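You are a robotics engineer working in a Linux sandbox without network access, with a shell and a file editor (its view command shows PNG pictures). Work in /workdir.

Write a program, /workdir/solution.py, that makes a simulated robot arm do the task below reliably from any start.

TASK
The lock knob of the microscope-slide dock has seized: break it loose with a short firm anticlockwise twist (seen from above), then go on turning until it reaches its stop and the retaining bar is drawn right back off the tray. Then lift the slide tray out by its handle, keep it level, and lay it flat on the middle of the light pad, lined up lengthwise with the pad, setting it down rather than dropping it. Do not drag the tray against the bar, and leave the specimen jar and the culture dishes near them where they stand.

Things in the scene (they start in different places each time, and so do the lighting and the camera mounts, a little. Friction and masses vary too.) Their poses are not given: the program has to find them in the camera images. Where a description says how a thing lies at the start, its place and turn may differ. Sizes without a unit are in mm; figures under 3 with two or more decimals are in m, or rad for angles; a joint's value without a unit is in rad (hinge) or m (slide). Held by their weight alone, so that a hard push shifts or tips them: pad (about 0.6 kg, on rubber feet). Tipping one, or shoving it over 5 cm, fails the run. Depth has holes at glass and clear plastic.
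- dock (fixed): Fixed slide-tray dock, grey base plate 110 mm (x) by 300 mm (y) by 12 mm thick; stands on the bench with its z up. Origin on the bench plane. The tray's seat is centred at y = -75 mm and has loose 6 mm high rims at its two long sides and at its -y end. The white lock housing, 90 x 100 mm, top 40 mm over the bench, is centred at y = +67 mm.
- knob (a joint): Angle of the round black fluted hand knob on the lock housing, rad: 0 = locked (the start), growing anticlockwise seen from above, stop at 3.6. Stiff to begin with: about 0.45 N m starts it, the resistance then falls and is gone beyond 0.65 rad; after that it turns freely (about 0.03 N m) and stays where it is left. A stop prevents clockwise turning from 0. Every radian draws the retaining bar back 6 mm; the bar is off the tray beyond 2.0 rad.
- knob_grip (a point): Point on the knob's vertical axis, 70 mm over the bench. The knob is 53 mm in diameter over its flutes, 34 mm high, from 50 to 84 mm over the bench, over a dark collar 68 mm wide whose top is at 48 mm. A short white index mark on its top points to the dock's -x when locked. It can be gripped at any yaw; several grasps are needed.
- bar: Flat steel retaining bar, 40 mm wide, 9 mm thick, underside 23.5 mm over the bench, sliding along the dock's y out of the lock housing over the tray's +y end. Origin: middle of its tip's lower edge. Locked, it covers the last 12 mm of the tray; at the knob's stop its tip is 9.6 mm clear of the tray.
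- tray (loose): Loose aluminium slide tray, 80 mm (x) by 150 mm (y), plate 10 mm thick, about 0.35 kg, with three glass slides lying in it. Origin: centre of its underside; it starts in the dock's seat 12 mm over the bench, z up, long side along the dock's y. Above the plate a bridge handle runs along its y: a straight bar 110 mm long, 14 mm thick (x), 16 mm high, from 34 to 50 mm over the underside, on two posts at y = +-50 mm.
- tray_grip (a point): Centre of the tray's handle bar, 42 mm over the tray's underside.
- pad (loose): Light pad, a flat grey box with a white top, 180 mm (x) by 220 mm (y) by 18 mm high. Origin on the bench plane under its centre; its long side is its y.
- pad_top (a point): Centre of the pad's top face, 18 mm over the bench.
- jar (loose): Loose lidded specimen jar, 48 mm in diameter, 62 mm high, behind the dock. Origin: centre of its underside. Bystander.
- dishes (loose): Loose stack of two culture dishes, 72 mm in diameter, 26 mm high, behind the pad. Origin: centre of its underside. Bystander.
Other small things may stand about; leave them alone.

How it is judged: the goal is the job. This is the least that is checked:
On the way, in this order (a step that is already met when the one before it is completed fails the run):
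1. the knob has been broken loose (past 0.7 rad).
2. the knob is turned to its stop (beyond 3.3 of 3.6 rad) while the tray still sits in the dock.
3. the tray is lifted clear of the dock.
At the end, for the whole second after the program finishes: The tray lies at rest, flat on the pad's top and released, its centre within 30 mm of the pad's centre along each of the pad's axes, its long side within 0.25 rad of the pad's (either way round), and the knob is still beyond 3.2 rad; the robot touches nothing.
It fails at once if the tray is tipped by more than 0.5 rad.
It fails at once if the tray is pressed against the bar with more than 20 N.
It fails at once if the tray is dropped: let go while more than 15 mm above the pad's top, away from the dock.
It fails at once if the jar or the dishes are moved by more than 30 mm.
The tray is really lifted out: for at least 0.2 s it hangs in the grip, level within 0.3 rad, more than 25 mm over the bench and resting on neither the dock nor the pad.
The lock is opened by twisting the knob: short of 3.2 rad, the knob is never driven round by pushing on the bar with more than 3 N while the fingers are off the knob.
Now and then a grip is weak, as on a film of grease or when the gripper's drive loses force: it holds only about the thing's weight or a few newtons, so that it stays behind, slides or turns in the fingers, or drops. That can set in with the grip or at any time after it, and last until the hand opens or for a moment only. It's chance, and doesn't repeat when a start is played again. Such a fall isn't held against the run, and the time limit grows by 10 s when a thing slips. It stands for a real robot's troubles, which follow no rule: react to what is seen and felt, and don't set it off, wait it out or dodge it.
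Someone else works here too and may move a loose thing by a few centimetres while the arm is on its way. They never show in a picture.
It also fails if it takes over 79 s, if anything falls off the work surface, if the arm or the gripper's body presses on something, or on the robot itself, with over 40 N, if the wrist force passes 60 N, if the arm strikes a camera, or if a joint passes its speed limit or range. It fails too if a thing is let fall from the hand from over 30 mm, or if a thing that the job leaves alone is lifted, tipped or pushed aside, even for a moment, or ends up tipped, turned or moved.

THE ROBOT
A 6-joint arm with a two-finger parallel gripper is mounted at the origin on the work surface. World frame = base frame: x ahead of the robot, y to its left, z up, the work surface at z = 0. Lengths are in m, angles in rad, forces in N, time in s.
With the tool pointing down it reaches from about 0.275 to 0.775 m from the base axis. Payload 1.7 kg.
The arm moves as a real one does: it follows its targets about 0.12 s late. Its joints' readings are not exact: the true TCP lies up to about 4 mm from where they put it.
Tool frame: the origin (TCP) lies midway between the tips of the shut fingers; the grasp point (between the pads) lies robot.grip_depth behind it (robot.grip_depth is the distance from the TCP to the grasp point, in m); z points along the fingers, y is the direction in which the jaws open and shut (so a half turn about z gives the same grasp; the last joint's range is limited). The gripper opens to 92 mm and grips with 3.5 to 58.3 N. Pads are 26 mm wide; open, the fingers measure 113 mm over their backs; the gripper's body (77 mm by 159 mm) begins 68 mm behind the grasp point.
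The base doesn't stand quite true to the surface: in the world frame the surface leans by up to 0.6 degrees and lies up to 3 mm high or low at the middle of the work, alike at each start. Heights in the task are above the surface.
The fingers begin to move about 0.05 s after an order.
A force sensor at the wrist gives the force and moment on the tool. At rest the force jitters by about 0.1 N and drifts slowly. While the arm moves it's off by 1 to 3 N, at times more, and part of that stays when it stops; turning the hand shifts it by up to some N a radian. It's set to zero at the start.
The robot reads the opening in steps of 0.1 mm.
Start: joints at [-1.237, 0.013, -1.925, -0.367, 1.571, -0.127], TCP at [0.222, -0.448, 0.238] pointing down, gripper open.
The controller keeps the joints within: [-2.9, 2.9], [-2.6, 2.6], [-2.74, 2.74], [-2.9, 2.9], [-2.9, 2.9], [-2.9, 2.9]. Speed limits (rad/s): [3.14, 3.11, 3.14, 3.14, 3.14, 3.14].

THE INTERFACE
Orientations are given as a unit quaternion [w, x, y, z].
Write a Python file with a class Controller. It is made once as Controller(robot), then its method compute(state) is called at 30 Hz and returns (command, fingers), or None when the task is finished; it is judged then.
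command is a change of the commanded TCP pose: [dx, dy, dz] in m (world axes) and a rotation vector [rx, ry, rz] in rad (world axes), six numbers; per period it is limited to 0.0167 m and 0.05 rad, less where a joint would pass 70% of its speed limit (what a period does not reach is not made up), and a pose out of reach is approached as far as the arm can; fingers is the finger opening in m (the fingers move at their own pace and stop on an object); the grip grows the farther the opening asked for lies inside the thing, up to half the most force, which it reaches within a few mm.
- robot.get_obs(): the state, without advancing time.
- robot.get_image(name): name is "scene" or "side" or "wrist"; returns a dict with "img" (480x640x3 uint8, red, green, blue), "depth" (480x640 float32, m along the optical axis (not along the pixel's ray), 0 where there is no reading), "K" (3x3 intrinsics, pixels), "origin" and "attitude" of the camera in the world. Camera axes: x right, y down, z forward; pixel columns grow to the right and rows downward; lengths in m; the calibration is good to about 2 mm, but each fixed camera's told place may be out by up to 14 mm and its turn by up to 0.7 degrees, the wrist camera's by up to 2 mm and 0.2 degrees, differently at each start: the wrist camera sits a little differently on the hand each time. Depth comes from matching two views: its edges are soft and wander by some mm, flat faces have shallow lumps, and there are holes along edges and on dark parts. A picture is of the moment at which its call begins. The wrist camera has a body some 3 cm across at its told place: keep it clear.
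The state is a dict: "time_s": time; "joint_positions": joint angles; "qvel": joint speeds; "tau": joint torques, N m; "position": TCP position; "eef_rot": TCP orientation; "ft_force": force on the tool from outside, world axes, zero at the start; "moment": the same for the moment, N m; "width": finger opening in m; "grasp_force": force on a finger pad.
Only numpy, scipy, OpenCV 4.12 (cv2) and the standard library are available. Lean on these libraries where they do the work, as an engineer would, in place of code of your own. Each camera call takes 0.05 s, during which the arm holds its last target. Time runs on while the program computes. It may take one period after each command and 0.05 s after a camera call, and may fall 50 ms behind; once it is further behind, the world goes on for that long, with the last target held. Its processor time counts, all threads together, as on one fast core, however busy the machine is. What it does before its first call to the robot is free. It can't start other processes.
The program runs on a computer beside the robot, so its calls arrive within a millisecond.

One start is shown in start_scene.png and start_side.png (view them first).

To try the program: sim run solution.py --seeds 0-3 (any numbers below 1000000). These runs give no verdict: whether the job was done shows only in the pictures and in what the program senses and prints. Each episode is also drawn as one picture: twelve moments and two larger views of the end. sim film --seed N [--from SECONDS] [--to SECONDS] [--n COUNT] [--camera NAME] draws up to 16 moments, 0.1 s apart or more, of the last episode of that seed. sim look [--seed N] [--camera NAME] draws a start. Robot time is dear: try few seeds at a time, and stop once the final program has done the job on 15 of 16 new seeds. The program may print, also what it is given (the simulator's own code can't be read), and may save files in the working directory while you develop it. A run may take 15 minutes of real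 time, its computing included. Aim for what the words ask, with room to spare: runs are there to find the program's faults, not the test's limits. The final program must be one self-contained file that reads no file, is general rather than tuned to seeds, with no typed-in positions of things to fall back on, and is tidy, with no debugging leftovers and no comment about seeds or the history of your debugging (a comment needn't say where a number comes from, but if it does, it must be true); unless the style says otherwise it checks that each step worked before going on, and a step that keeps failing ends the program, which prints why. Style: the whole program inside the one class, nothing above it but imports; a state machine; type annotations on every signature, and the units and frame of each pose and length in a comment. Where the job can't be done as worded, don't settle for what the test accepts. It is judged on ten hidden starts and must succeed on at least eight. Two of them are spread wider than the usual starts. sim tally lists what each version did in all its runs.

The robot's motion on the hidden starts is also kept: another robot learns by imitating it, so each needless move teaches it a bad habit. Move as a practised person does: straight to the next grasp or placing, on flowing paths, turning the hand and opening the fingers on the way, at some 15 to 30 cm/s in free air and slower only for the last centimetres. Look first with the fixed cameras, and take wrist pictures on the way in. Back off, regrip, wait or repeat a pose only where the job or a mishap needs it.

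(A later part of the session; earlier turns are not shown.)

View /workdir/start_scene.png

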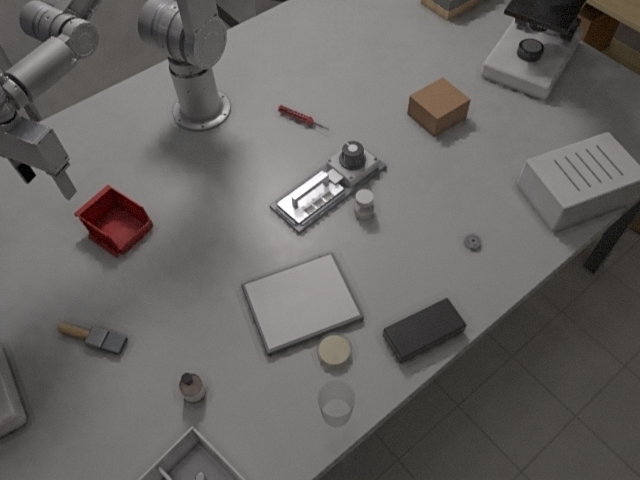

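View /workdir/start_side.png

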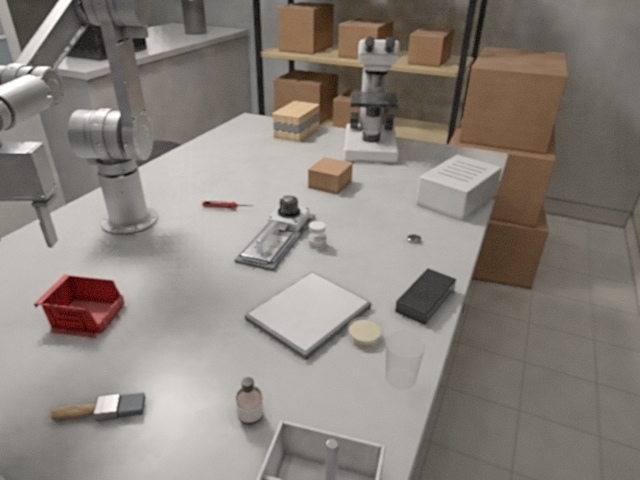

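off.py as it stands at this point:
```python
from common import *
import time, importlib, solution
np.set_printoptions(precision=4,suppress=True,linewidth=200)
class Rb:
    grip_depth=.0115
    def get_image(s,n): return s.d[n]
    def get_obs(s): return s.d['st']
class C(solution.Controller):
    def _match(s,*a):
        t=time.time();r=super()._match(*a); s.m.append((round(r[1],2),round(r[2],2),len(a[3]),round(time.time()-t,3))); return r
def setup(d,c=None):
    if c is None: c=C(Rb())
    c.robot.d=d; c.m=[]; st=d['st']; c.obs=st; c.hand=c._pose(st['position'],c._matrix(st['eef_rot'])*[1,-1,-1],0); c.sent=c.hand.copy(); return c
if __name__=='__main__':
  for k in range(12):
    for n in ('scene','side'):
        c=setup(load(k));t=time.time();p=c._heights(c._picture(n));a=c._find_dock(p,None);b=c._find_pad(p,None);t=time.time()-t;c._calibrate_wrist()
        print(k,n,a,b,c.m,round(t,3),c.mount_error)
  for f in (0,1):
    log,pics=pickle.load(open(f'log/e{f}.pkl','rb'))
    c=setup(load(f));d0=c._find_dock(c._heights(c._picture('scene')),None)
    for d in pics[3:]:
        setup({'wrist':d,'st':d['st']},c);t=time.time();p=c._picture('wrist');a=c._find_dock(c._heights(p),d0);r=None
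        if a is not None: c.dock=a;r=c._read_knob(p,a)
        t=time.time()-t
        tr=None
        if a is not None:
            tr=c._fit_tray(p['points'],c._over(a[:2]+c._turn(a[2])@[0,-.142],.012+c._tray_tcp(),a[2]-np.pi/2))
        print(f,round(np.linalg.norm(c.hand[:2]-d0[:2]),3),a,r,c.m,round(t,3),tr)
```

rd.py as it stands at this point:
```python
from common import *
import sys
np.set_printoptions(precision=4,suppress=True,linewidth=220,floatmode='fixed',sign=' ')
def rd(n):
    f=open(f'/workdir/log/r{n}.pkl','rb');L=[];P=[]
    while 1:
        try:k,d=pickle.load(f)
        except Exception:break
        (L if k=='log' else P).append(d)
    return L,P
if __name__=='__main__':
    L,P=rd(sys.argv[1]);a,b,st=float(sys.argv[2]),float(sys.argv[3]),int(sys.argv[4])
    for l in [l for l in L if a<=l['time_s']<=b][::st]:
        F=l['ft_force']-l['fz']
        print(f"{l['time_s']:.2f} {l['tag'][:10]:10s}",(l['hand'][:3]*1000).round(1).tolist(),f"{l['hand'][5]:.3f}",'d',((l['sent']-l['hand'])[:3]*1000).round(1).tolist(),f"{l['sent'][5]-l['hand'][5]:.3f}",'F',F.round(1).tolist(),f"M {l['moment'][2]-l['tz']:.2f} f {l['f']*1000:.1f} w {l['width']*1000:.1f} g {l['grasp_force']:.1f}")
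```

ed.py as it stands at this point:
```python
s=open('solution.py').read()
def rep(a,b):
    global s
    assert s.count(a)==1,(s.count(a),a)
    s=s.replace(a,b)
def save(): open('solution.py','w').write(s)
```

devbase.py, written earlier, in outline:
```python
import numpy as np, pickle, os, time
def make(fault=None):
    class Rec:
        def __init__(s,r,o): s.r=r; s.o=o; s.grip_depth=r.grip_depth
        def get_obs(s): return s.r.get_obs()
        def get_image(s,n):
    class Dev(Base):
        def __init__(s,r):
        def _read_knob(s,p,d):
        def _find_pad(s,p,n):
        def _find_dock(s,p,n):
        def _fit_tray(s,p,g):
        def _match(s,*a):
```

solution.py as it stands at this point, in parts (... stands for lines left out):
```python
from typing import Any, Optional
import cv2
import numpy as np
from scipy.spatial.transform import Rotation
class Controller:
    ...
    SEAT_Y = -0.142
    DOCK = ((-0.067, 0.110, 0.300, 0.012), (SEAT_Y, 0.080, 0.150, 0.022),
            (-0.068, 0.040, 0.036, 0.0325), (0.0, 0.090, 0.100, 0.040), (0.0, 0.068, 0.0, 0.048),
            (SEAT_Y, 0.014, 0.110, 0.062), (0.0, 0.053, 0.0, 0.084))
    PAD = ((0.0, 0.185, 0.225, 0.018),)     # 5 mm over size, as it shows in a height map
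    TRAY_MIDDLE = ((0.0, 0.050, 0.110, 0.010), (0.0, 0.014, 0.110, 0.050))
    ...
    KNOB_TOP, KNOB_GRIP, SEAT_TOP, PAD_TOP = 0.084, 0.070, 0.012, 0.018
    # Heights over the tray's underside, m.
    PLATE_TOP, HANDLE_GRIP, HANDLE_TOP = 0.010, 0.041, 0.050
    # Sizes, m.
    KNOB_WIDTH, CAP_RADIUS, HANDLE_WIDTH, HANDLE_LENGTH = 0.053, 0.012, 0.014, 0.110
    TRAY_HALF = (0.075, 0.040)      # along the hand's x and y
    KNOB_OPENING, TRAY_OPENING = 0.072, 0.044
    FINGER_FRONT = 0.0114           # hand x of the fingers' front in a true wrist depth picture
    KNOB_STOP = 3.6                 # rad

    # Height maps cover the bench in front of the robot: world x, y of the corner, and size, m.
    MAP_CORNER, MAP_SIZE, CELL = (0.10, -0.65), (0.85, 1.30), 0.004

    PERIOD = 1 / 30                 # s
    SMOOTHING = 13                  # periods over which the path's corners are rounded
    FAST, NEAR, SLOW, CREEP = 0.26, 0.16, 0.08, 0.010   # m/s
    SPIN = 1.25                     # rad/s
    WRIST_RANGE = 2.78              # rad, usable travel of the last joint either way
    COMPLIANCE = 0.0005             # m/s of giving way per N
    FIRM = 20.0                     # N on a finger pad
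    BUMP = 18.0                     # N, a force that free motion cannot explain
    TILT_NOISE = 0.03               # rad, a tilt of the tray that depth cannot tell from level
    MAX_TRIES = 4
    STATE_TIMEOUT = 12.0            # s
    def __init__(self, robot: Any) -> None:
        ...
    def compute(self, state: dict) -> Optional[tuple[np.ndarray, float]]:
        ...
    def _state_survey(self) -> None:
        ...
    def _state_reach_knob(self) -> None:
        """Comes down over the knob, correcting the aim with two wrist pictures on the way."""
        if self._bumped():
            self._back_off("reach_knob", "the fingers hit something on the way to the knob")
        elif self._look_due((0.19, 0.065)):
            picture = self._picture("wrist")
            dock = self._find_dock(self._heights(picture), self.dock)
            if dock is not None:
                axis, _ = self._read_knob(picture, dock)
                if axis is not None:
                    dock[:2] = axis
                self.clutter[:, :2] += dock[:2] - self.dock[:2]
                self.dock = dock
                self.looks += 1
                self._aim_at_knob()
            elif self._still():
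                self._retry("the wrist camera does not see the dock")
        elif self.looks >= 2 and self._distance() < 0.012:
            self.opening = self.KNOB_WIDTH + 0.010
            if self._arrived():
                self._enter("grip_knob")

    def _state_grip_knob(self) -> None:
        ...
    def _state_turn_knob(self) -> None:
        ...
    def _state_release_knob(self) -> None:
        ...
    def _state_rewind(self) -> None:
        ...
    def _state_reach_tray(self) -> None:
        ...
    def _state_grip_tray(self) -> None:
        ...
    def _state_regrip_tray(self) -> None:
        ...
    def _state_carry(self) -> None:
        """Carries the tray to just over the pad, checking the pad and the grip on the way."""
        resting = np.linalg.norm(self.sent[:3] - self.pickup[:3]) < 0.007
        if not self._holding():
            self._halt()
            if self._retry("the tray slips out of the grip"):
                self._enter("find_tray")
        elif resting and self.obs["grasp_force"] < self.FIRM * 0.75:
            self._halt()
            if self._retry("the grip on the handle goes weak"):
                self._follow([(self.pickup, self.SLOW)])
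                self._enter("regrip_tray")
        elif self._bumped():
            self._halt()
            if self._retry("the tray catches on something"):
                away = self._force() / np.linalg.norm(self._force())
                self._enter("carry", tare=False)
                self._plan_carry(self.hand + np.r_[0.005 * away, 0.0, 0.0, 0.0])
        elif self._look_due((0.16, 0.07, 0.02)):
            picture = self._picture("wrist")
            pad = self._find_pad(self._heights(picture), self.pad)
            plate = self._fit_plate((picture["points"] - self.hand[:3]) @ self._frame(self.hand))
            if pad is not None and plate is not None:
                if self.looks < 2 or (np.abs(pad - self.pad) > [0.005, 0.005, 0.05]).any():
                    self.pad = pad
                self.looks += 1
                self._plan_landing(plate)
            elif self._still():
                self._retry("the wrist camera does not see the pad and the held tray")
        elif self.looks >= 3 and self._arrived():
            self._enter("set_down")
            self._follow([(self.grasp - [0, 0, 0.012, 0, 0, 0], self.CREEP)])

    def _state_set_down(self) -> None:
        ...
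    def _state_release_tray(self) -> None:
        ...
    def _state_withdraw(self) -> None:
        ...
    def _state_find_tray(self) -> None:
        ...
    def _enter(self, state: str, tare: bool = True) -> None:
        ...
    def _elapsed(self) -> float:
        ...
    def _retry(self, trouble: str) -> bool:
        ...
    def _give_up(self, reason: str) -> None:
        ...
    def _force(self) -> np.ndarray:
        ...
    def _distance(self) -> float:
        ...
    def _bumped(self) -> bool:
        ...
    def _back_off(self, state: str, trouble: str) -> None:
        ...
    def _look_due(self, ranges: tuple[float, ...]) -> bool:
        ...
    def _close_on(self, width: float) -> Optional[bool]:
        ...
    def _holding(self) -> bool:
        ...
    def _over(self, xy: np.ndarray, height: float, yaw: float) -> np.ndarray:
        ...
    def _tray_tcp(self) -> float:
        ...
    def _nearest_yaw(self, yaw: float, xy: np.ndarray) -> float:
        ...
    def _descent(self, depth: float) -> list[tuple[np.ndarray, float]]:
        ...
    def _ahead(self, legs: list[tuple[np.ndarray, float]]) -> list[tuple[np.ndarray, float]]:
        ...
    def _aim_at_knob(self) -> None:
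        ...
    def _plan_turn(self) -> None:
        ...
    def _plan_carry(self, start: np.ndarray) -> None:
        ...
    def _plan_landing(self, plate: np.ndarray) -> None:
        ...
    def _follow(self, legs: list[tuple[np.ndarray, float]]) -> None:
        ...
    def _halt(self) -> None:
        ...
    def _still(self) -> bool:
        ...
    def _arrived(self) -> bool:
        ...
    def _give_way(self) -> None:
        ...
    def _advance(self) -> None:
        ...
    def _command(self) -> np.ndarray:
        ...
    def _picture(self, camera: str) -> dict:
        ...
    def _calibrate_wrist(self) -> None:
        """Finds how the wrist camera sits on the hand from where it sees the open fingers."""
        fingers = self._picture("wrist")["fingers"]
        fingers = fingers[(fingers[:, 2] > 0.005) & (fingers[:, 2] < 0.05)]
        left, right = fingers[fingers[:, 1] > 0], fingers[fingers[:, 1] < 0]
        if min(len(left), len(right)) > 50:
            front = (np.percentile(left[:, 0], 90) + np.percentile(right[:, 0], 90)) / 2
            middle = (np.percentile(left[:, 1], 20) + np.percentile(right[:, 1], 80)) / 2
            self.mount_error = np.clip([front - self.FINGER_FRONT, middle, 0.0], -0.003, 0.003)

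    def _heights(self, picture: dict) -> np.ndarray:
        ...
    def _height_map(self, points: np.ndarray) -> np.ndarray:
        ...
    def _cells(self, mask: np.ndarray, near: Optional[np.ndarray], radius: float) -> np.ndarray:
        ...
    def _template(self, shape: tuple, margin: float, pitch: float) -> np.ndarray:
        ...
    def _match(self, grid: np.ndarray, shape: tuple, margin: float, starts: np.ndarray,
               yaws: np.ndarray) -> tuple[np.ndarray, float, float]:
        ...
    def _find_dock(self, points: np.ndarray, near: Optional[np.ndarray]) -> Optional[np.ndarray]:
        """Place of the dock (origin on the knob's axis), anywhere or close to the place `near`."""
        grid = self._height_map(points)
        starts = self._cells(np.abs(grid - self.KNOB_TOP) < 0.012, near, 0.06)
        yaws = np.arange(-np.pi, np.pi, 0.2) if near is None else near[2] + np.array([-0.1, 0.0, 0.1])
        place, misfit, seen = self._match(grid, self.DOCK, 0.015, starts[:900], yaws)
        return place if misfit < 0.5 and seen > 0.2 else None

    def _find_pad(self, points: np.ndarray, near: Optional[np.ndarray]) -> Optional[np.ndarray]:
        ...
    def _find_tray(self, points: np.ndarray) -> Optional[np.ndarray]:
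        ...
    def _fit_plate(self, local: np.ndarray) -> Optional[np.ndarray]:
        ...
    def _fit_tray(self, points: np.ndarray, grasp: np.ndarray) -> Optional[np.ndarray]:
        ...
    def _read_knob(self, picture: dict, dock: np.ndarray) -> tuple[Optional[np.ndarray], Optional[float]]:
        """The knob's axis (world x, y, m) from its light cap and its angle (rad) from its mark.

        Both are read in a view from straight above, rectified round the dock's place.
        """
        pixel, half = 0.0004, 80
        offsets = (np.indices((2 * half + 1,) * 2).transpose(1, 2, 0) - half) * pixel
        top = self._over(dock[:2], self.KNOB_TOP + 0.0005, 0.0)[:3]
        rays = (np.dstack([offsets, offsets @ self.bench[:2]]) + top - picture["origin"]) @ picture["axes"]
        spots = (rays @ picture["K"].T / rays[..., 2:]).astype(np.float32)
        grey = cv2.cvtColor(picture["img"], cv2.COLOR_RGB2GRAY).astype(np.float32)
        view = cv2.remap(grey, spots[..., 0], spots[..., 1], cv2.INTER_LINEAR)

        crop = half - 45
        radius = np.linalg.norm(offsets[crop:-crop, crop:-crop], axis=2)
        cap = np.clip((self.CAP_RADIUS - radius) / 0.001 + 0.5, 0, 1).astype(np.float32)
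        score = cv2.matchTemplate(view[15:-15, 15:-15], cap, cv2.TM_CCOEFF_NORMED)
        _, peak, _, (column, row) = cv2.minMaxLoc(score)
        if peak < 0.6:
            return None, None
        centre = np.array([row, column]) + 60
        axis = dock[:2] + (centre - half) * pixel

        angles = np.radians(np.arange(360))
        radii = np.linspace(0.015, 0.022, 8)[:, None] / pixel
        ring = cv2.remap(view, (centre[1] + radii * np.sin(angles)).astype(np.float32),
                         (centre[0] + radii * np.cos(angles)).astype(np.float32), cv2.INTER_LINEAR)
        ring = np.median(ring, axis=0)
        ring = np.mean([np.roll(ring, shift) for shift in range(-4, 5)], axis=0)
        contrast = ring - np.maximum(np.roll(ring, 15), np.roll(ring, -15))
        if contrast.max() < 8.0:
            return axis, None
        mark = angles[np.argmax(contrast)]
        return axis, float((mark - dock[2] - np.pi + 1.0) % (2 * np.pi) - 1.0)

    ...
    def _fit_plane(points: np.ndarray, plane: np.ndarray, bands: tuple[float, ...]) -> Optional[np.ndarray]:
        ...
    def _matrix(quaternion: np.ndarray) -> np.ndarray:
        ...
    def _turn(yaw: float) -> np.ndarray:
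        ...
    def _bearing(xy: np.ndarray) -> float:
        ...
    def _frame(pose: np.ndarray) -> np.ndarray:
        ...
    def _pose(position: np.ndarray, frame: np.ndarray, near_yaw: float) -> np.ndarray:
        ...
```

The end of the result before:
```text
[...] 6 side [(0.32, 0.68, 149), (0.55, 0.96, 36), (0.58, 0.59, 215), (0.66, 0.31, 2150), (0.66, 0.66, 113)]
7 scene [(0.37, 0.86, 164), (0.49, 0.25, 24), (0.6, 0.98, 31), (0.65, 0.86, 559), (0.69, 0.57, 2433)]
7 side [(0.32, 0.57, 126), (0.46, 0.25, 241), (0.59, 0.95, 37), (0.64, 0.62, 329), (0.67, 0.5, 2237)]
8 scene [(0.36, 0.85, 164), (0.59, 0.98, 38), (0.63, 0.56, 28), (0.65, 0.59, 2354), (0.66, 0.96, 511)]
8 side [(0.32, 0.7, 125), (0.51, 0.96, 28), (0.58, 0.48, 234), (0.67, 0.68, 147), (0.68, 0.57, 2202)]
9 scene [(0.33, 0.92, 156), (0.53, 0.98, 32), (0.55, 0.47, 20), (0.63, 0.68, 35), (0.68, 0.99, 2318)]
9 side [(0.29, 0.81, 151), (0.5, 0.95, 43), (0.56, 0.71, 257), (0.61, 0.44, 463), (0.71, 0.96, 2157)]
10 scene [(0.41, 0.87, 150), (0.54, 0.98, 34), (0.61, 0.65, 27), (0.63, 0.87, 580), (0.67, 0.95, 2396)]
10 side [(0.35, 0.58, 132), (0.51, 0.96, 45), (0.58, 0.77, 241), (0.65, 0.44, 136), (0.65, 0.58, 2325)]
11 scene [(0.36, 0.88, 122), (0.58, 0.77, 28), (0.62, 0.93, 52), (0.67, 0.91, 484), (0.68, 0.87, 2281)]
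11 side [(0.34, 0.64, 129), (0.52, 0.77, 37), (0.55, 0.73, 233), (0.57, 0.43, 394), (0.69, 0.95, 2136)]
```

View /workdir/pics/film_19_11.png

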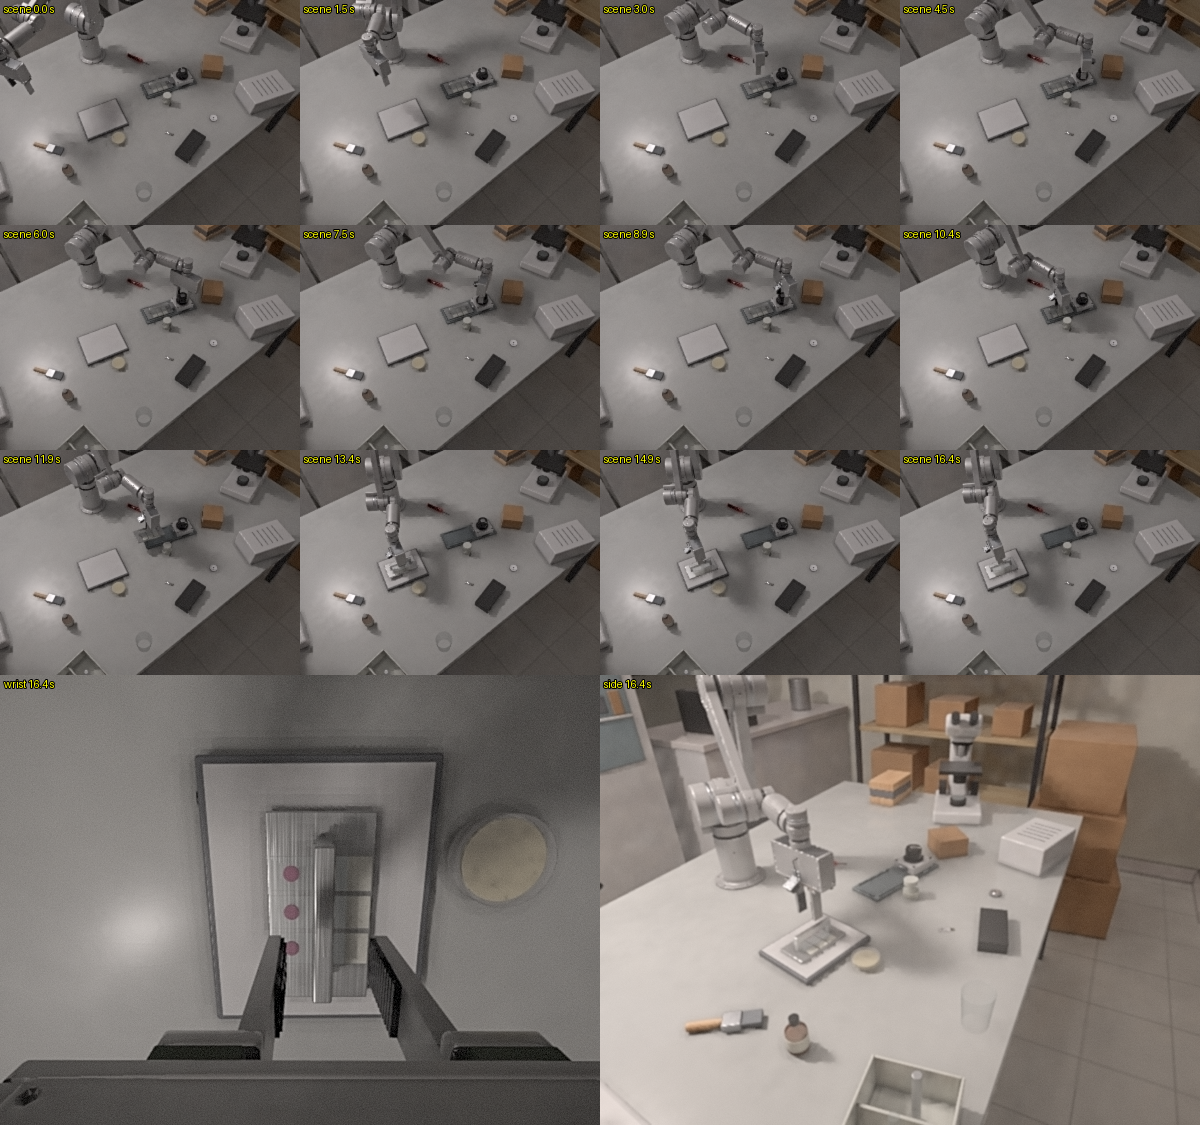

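```bash
cd /workdir; cat > ecc.py <<'E'
from off import *
from rd import rd
import sys
for n in sys.argv[1:]:
  L,P=rd(n)
  c=setup({'scene':P[0],'wrist':P[1],'st':P[0]['st']});c.dock=c._find_dock(c._heights(c._picture('scene')),None);c._calibrate_wrist()
  A=[];b=[];zs=[]
  for d in P[2:]:
    if 'knob' not in d['tag']: continue
    setup({'wrist':d,'st':d['st']},c);p=c._picture('wrist')
    if d['tag']=='reach_knob':
        k=c._find_dock(c._heights(p),c.dock)
        if k is None: continue
        c.dock=k
    ax,an=c._read_knob(p,c.dock)
    if ax is None: continue
    c.dock[:2]=ax
    Q=p['points'];Q=Q[np.linalg.norm(Q[:,:2]-ax,axis=1)<.008]
    if len(Q): zs.append(np.median(Q[:,2])-c._over(ax,0,0)[2])
    if d['tag']!='reach_knob' or c._distance()>0 and np.linalg.norm(c.hand[:2]-ax)<.04:
        A.append(np.c_[np.eye(2),c._turn(c.hand[5])]);b.append(ax)
  x,res=np.linalg.lstsq(np.vstack(A),np.hstack(b),rcond=None)[:2]
  print(n,'e mm',x[2:]*1000,'rms',np.sqrt(res/len(b))*1000,'mount',c.mount_error[:2]*1000,'cap h',np.array(zs))
E
python3 ecc.py 2 3 4 5
```

```text
2 e mm [-1.0959 -0.2847] rms [ 0.1743] mount [ 0.1938  1.9088] cap h [ 0.0851  0.0851  0.0843  0.0844  0.0844  0.0843]
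3 e mm [-1.8363 -0.1635] rms [ 0.1945] mount [-0.5285 -0.2342] cap h [ 0.0855  0.0852  0.0852  0.0853  0.0853]
4 e mm [-1.8681 -0.0347] rms [ 0.2262] mount [ 1.1802  0.4094] cap h [ 0.0853  0.0851  0.0850  0.0851  0.0851]
5 e mm [-2.0979 -0.2428] rms [ 0.3735] mount [-1.0744 -0.2236] cap h [ 0.0856  0.0855  0.0855  0.0855  0.0855]
```

```bash
cd /workdir; python3 - <<'E'
from ed import *
rep("FINGER_FRONT = 0.0114           # hand x of the fingers' front in a true wrist depth picture","FINGER_FRONT = 0.013            # hand x of the fingers' front faces: half a pad's width")
rep("-0.003, 0.003)","-0.004, 0.004)")
rep("self.KNOB_TOP + 0.0005","self.KNOB_TOP + 0.001")
rep("(0.19, 0.065)","(0.15, 0.065)")
rep("(0.16, 0.07, 0.02)","(0.125, 0.06, 0.02)")
rep('''        starts = self._cells(np.abs(grid - self.KNOB_TOP) < 0.012, near, 0.06)
        yaws = np.arange(-np.pi, np.pi, 0.2) if near is None else near[2] + np.array([-0.1, 0.0, 0.1])
        place, misfit, seen = self._match(grid, self.DOCK, 0.015, starts[:900], yaws)
        return place if misfit < 0.5 and seen > 0.2 else None
''','''        tops = np.abs(grid - self.KNOB_TOP) < 0.014
        if near is None:
            tall = cv2.morphologyEx((grid > self.KNOB_GRIP).astype(np.uint8), cv2.MORPH_CLOSE, np.ones((3, 3), np.uint8))
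            count, labels, stats, _ = cv2.connectedComponentsWithStats(tall)
            size = stats[:, cv2.CC_STAT_AREA] * self.CELL ** 2 / (np.pi * self.KNOB_WIDTH ** 2 / 4)
            searches = [self._cells(tops & (labels == i), None, 0.0) for i in range(1, count) if 0.4 < size[i] < 2.5]
            yaws = np.arange(-np.pi, np.pi, 0.2)
        else:
            searches, yaws = [self._cells(tops, near, 0.06)], near[2] + np.array([-0.1, 0.0, 0.1])
        best, least = None, 0.5
        for starts in searches:
            place, misfit, seen = self._match(grid, self.DOCK, 0.015, starts, yaws)
            if misfit < least and seen > 0.35:
                best, least = place, misfit
        return best
''')
save()
E
python3 off.py | head -24 | cut -c1-75; python3 ecc.py 2 3 4 5
cat > f1.py <<'E'
import sys; sys.path.insert(0,'/workdir')
import devbase, numpy as np
def fault(s,st,out):
    m=s.mem
    # light grip during the first twist; tray let go in mid-carry
    if s.state=='turn_knob' and 'k' not in m: m['k']=1
    if m.get('k')==1:
        if s.state=='turn_knob': return out[0],0.0512
        m['k']=2
    if s.state=='carry' and 'd' not in m and s._distance()<0.20 and np.linalg.norm(s.hand[:2]-s.pickup[:2])>.05: m['d']=st['time_s']
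    if 'd' in m:
        if st['time_s']-m['d']<.1: return out[0],0.02
    return out
class Controller(devbase.make(fault)): pass
E
sim run f1.py --seeds 2
```

```text
0 scene [ 0.4926  0.3252 -0.3016] [ 0.4554 -0.0746  0.1092] [(0.38, 0.87, 3
0 side [ 0.5006  0.3174 -0.3016] [ 0.4608 -0.0746  0.1512] [(0.34, 0.59, 21
1 scene [ 0.55   -0.2     0.2444] [ 0.5716  0.2758 -0.0608] [(0.35, 0.95, 3
1 side [ 0.5462 -0.2094  0.2724] [0.5754 0.2708 0.0052] [(0.29, 0.84, 38, 0
2 scene [ 0.6032  0.3238 -0.2496] [ 0.5382 -0.2212 -0.2668] [(0.37, 0.89, 4
2 side [ 0.6156  0.3156 -0.2496] [ 0.5538 -0.2254 -0.2608] [(0.68, 0.48, 27
3 scene [ 0.4714 -0.2054  0.0044] [ 0.4258  0.2518 -0.2108] [(0.34, 0.91, 3
3 side [ 0.4728 -0.2028  0.0584] [ 0.4296  0.2654 -0.2368] [(0.33, 0.79, 38
4 scene [ 0.6458  0.132  -0.2456] [ 0.4992 -0.2212 -0.1708] [(0.36, 0.9, 45
4 side [ 0.6512  0.1226 -0.2316] [ 0.5034 -0.228  -0.1828] [(0.31, 0.66, 27
5 scene [ 0.5782 -0.2252 -0.1296] [ 0.5608  0.1266 -0.2608] [(0.36, 0.94, 3
5 side [ 0.5782 -0.2268 -0.1276] [ 0.5622  0.1282 -0.2348] [(0.33, 0.82, 39
6 scene [ 0.406  -0.08   -0.1816] [0.6258 0.1736 0.2152] [(0.35, 0.9, 32, 0
6 side [ 0.4074 -0.0896 -0.1556] [0.6204 0.1692 0.2552] [(0.32, 0.68, 29, 0
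7 scene [ 0.473   0.3054 -0.0496] [ 0.4768 -0.1256 -0.0908] [(0.37, 0.86, 3
7 side [ 0.4808  0.3054 -0.0756] [ 0.4752 -0.1148 -0.0788] [(0.32, 0.57, 25
8 scene [0.5152 0.272  0.1664] [ 0.5792 -0.2468 -0.0928] [(0.36, 0.85, 42, 
8 side [0.4938 0.2624 0.1804] [ 0.5594 -0.2494 -0.0488] [(0.65, 0.59, 21, 0
9 scene [ 0.562  -0.1428  0.1544] [0.522  0.1094 0.2412] [(0.33, 0.92, 40, 
9 side [ 0.5552 -0.1484  0.1944] [0.5166 0.104  0.2812] [(0.29, 0.81, 34, 0
10 scene [ 0.4742  0.2748 -0.2896] [ 0.422  -0.2164 -0.2248] [(0.41, 0.87, 
10 side [ 0.4836  0.2732 -0.2376] [ 0.438  -0.2094 -0.2228] [(0.35, 0.58, 2
11 scene [ 0.5152  0.1812 -0.2336] [ 0.5486 -0.2118  0.1892] [(0.36, 0.88, 
11 side [ 0.5048  0.1732 -0.2076] [ 0.5408 -0.2146  0.2152] [(0.34, 0.64, 2
2 e mm [ 0.7354 -0.3653] rms [ 0.0985] mount [-1.4062  1.9088] cap h [ 0.0852  0.0851  0.0843  0.0844  0.0844  0.0844]
3 e mm [-0.0174 -0.0254] rms [ 0.3381] mount [-2.1285 -0.2342] cap h [ 0.0855  0.0853  0.0852  0.0853  0.0853]
4 e mm [-0.0325  0.0003] rms [ 0.2241] mount [-0.4198  0.4094] cap h [ 0.0853  0.0851  0.0850  0.0852  0.0851]
5 e mm [-0.3574 -0.2304] rms [ 0.2937] mount [-2.6744 -0.2236] cap h [ 0.0856  0.0855  0.0855  0.0855  0.0855]
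seed 2: ran (19.89 s, 0.06 s of it while the program computed)
  peaks (forces smoothed over 0.04 s; joint_speed as a share of its limit): {'wrist_N': 11.16, 'joint_speed': 0.46}
  printed:
    log 6
       0.00 dock [ 0.6032  0.3238 -0.2496] [0.37 0.89]
       0.00 pad [ 0.5382 -0.2212 -0.2668] [0.19 1.  ]
    0.00 reach_knob [ 0.2223 -0.4475  0.2379  0.0012  0.0004 -1.1101]
       3.36 dock [ 0.6072  0.3146 -0.2356] [0.19 0.76]
       3.36 knob [0.608  0.3166] -0.044 hand -2.121
       3.84 dock [ 0.6086  0.3172 -0.2216] [0.21 0.8 ]
       3.84 knob [0.6082 0.3172] -0.005 hand -2.266
    4.49 grip_knob [ 0.6082  0.3172  0.0569 -0.0087 -0.0038 -2.2788]
    4.89 turn_knob [ 0.6083  0.3171  0.057  -0.0087 -0.0038 -2.2786]
       5.69 knob [0.6082 0.3172] 0.448 hand 0.435
       6.71 knob [0.6082 0.3168] 1.583 hand 1.595
       7.72 knob [0.6086 0.3172] 2.874 hand 2.876
    8.64 release_knob [ 0.6101  0.3155  0.0595 -0.0087 -0.0038  1.3378]
       8.78 knob [0.6082 0.3176] 3.59 hand 3.616
    8.78 reach_tray [ 0.6101  0.3155  0.0602 -0.0087 -0.0038  1.3378]
       9.72 tray [ 0.5758  0.1805  0.0408 -0.0104 -0.0043  1.3314] prior [ 0.577   0.1791  0.041  -0.0087 -0.0038  1.3492]
    10.57 grip_tray [ 0.5758  0.1805  0.0408 -0.0104 -0.0043  1.3314]
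    10.97 carry [ 0.5758  0.1805  0.041  -0.0104 -0.0043  1.3314]
    12.8 s: the tray slips out of the grip; trying again.
    12.78 find_tray [ 0.5468 -0.1294  0.0908 -0.0104 -0.0043  1.3103]
       13.54 tray [ 0.5526 -0.0682  0.0405 -0.1493  0.027   1.3015] prior [ 0.554  -0.06    0.0387 -0.0152 -0.0021  1.2772]
    13.54 reach_tray [ 0.5469 -0.1282  0.1016 -0.0126 -0.0038  1.3101]
       13.89 tray [ 0.5532 -0.0674  0.0405 -0.1491  0.0261  1.297 ] prior [ 0.5526 -0.0682  0.0405 -0.1493  0.027   1.3015]
    14.78 grip_tray [ 0.5532 -0.0674  0.0405 -0.1491  0.0261  1.297 ]
    15.18 carry [ 0.5531 -0.0674  0.0406 -0.1491  0.0261  1.297 ]
       15.97 pad None [0.13 0.15]
       16.19 pad [ 0.548  -0.2406 -0.2668] [0.12 0.25]
       16.41 pad [ 0.5454 -0.2406 -0.2668] [0.13 0.38]
       16.76 pad [ 0.5454 -0.2406 -0.2668] [0.11 0.54]
    17.11 set_down [ 0.5454 -0.2406  0.0524 -0.0158 -0.0009  1.304 ]
    17.61 release_tray [ 0.5454 -0.2406  0.0494 -0.0158 -0.0008  1.304 ]
    17.77 withdraw [ 0.5454 -0.2406  0.0495 -0.0158 -0.0008  1.304 ]
       18.54 pad [ 0.5454 -0.2406 -0.2668] [0.12 0.58]
       18.54 tray [ 0.5469 -0.2399  0.0509 -0.0159 -0.001   1.304 ] prior [ 0.5454 -0.2406  0.0494 -0.0158 -0.0008  1.304 ]
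    Done: the knob is at its stop and the tray lies on the pad.
    18.54 done [ 0.5454 -0.2406  0.1094 -0.0158 -0.0008  1.304 ]
seed 2 drawn, picture: /workdir/pics/film_20_2.png
1 run
```

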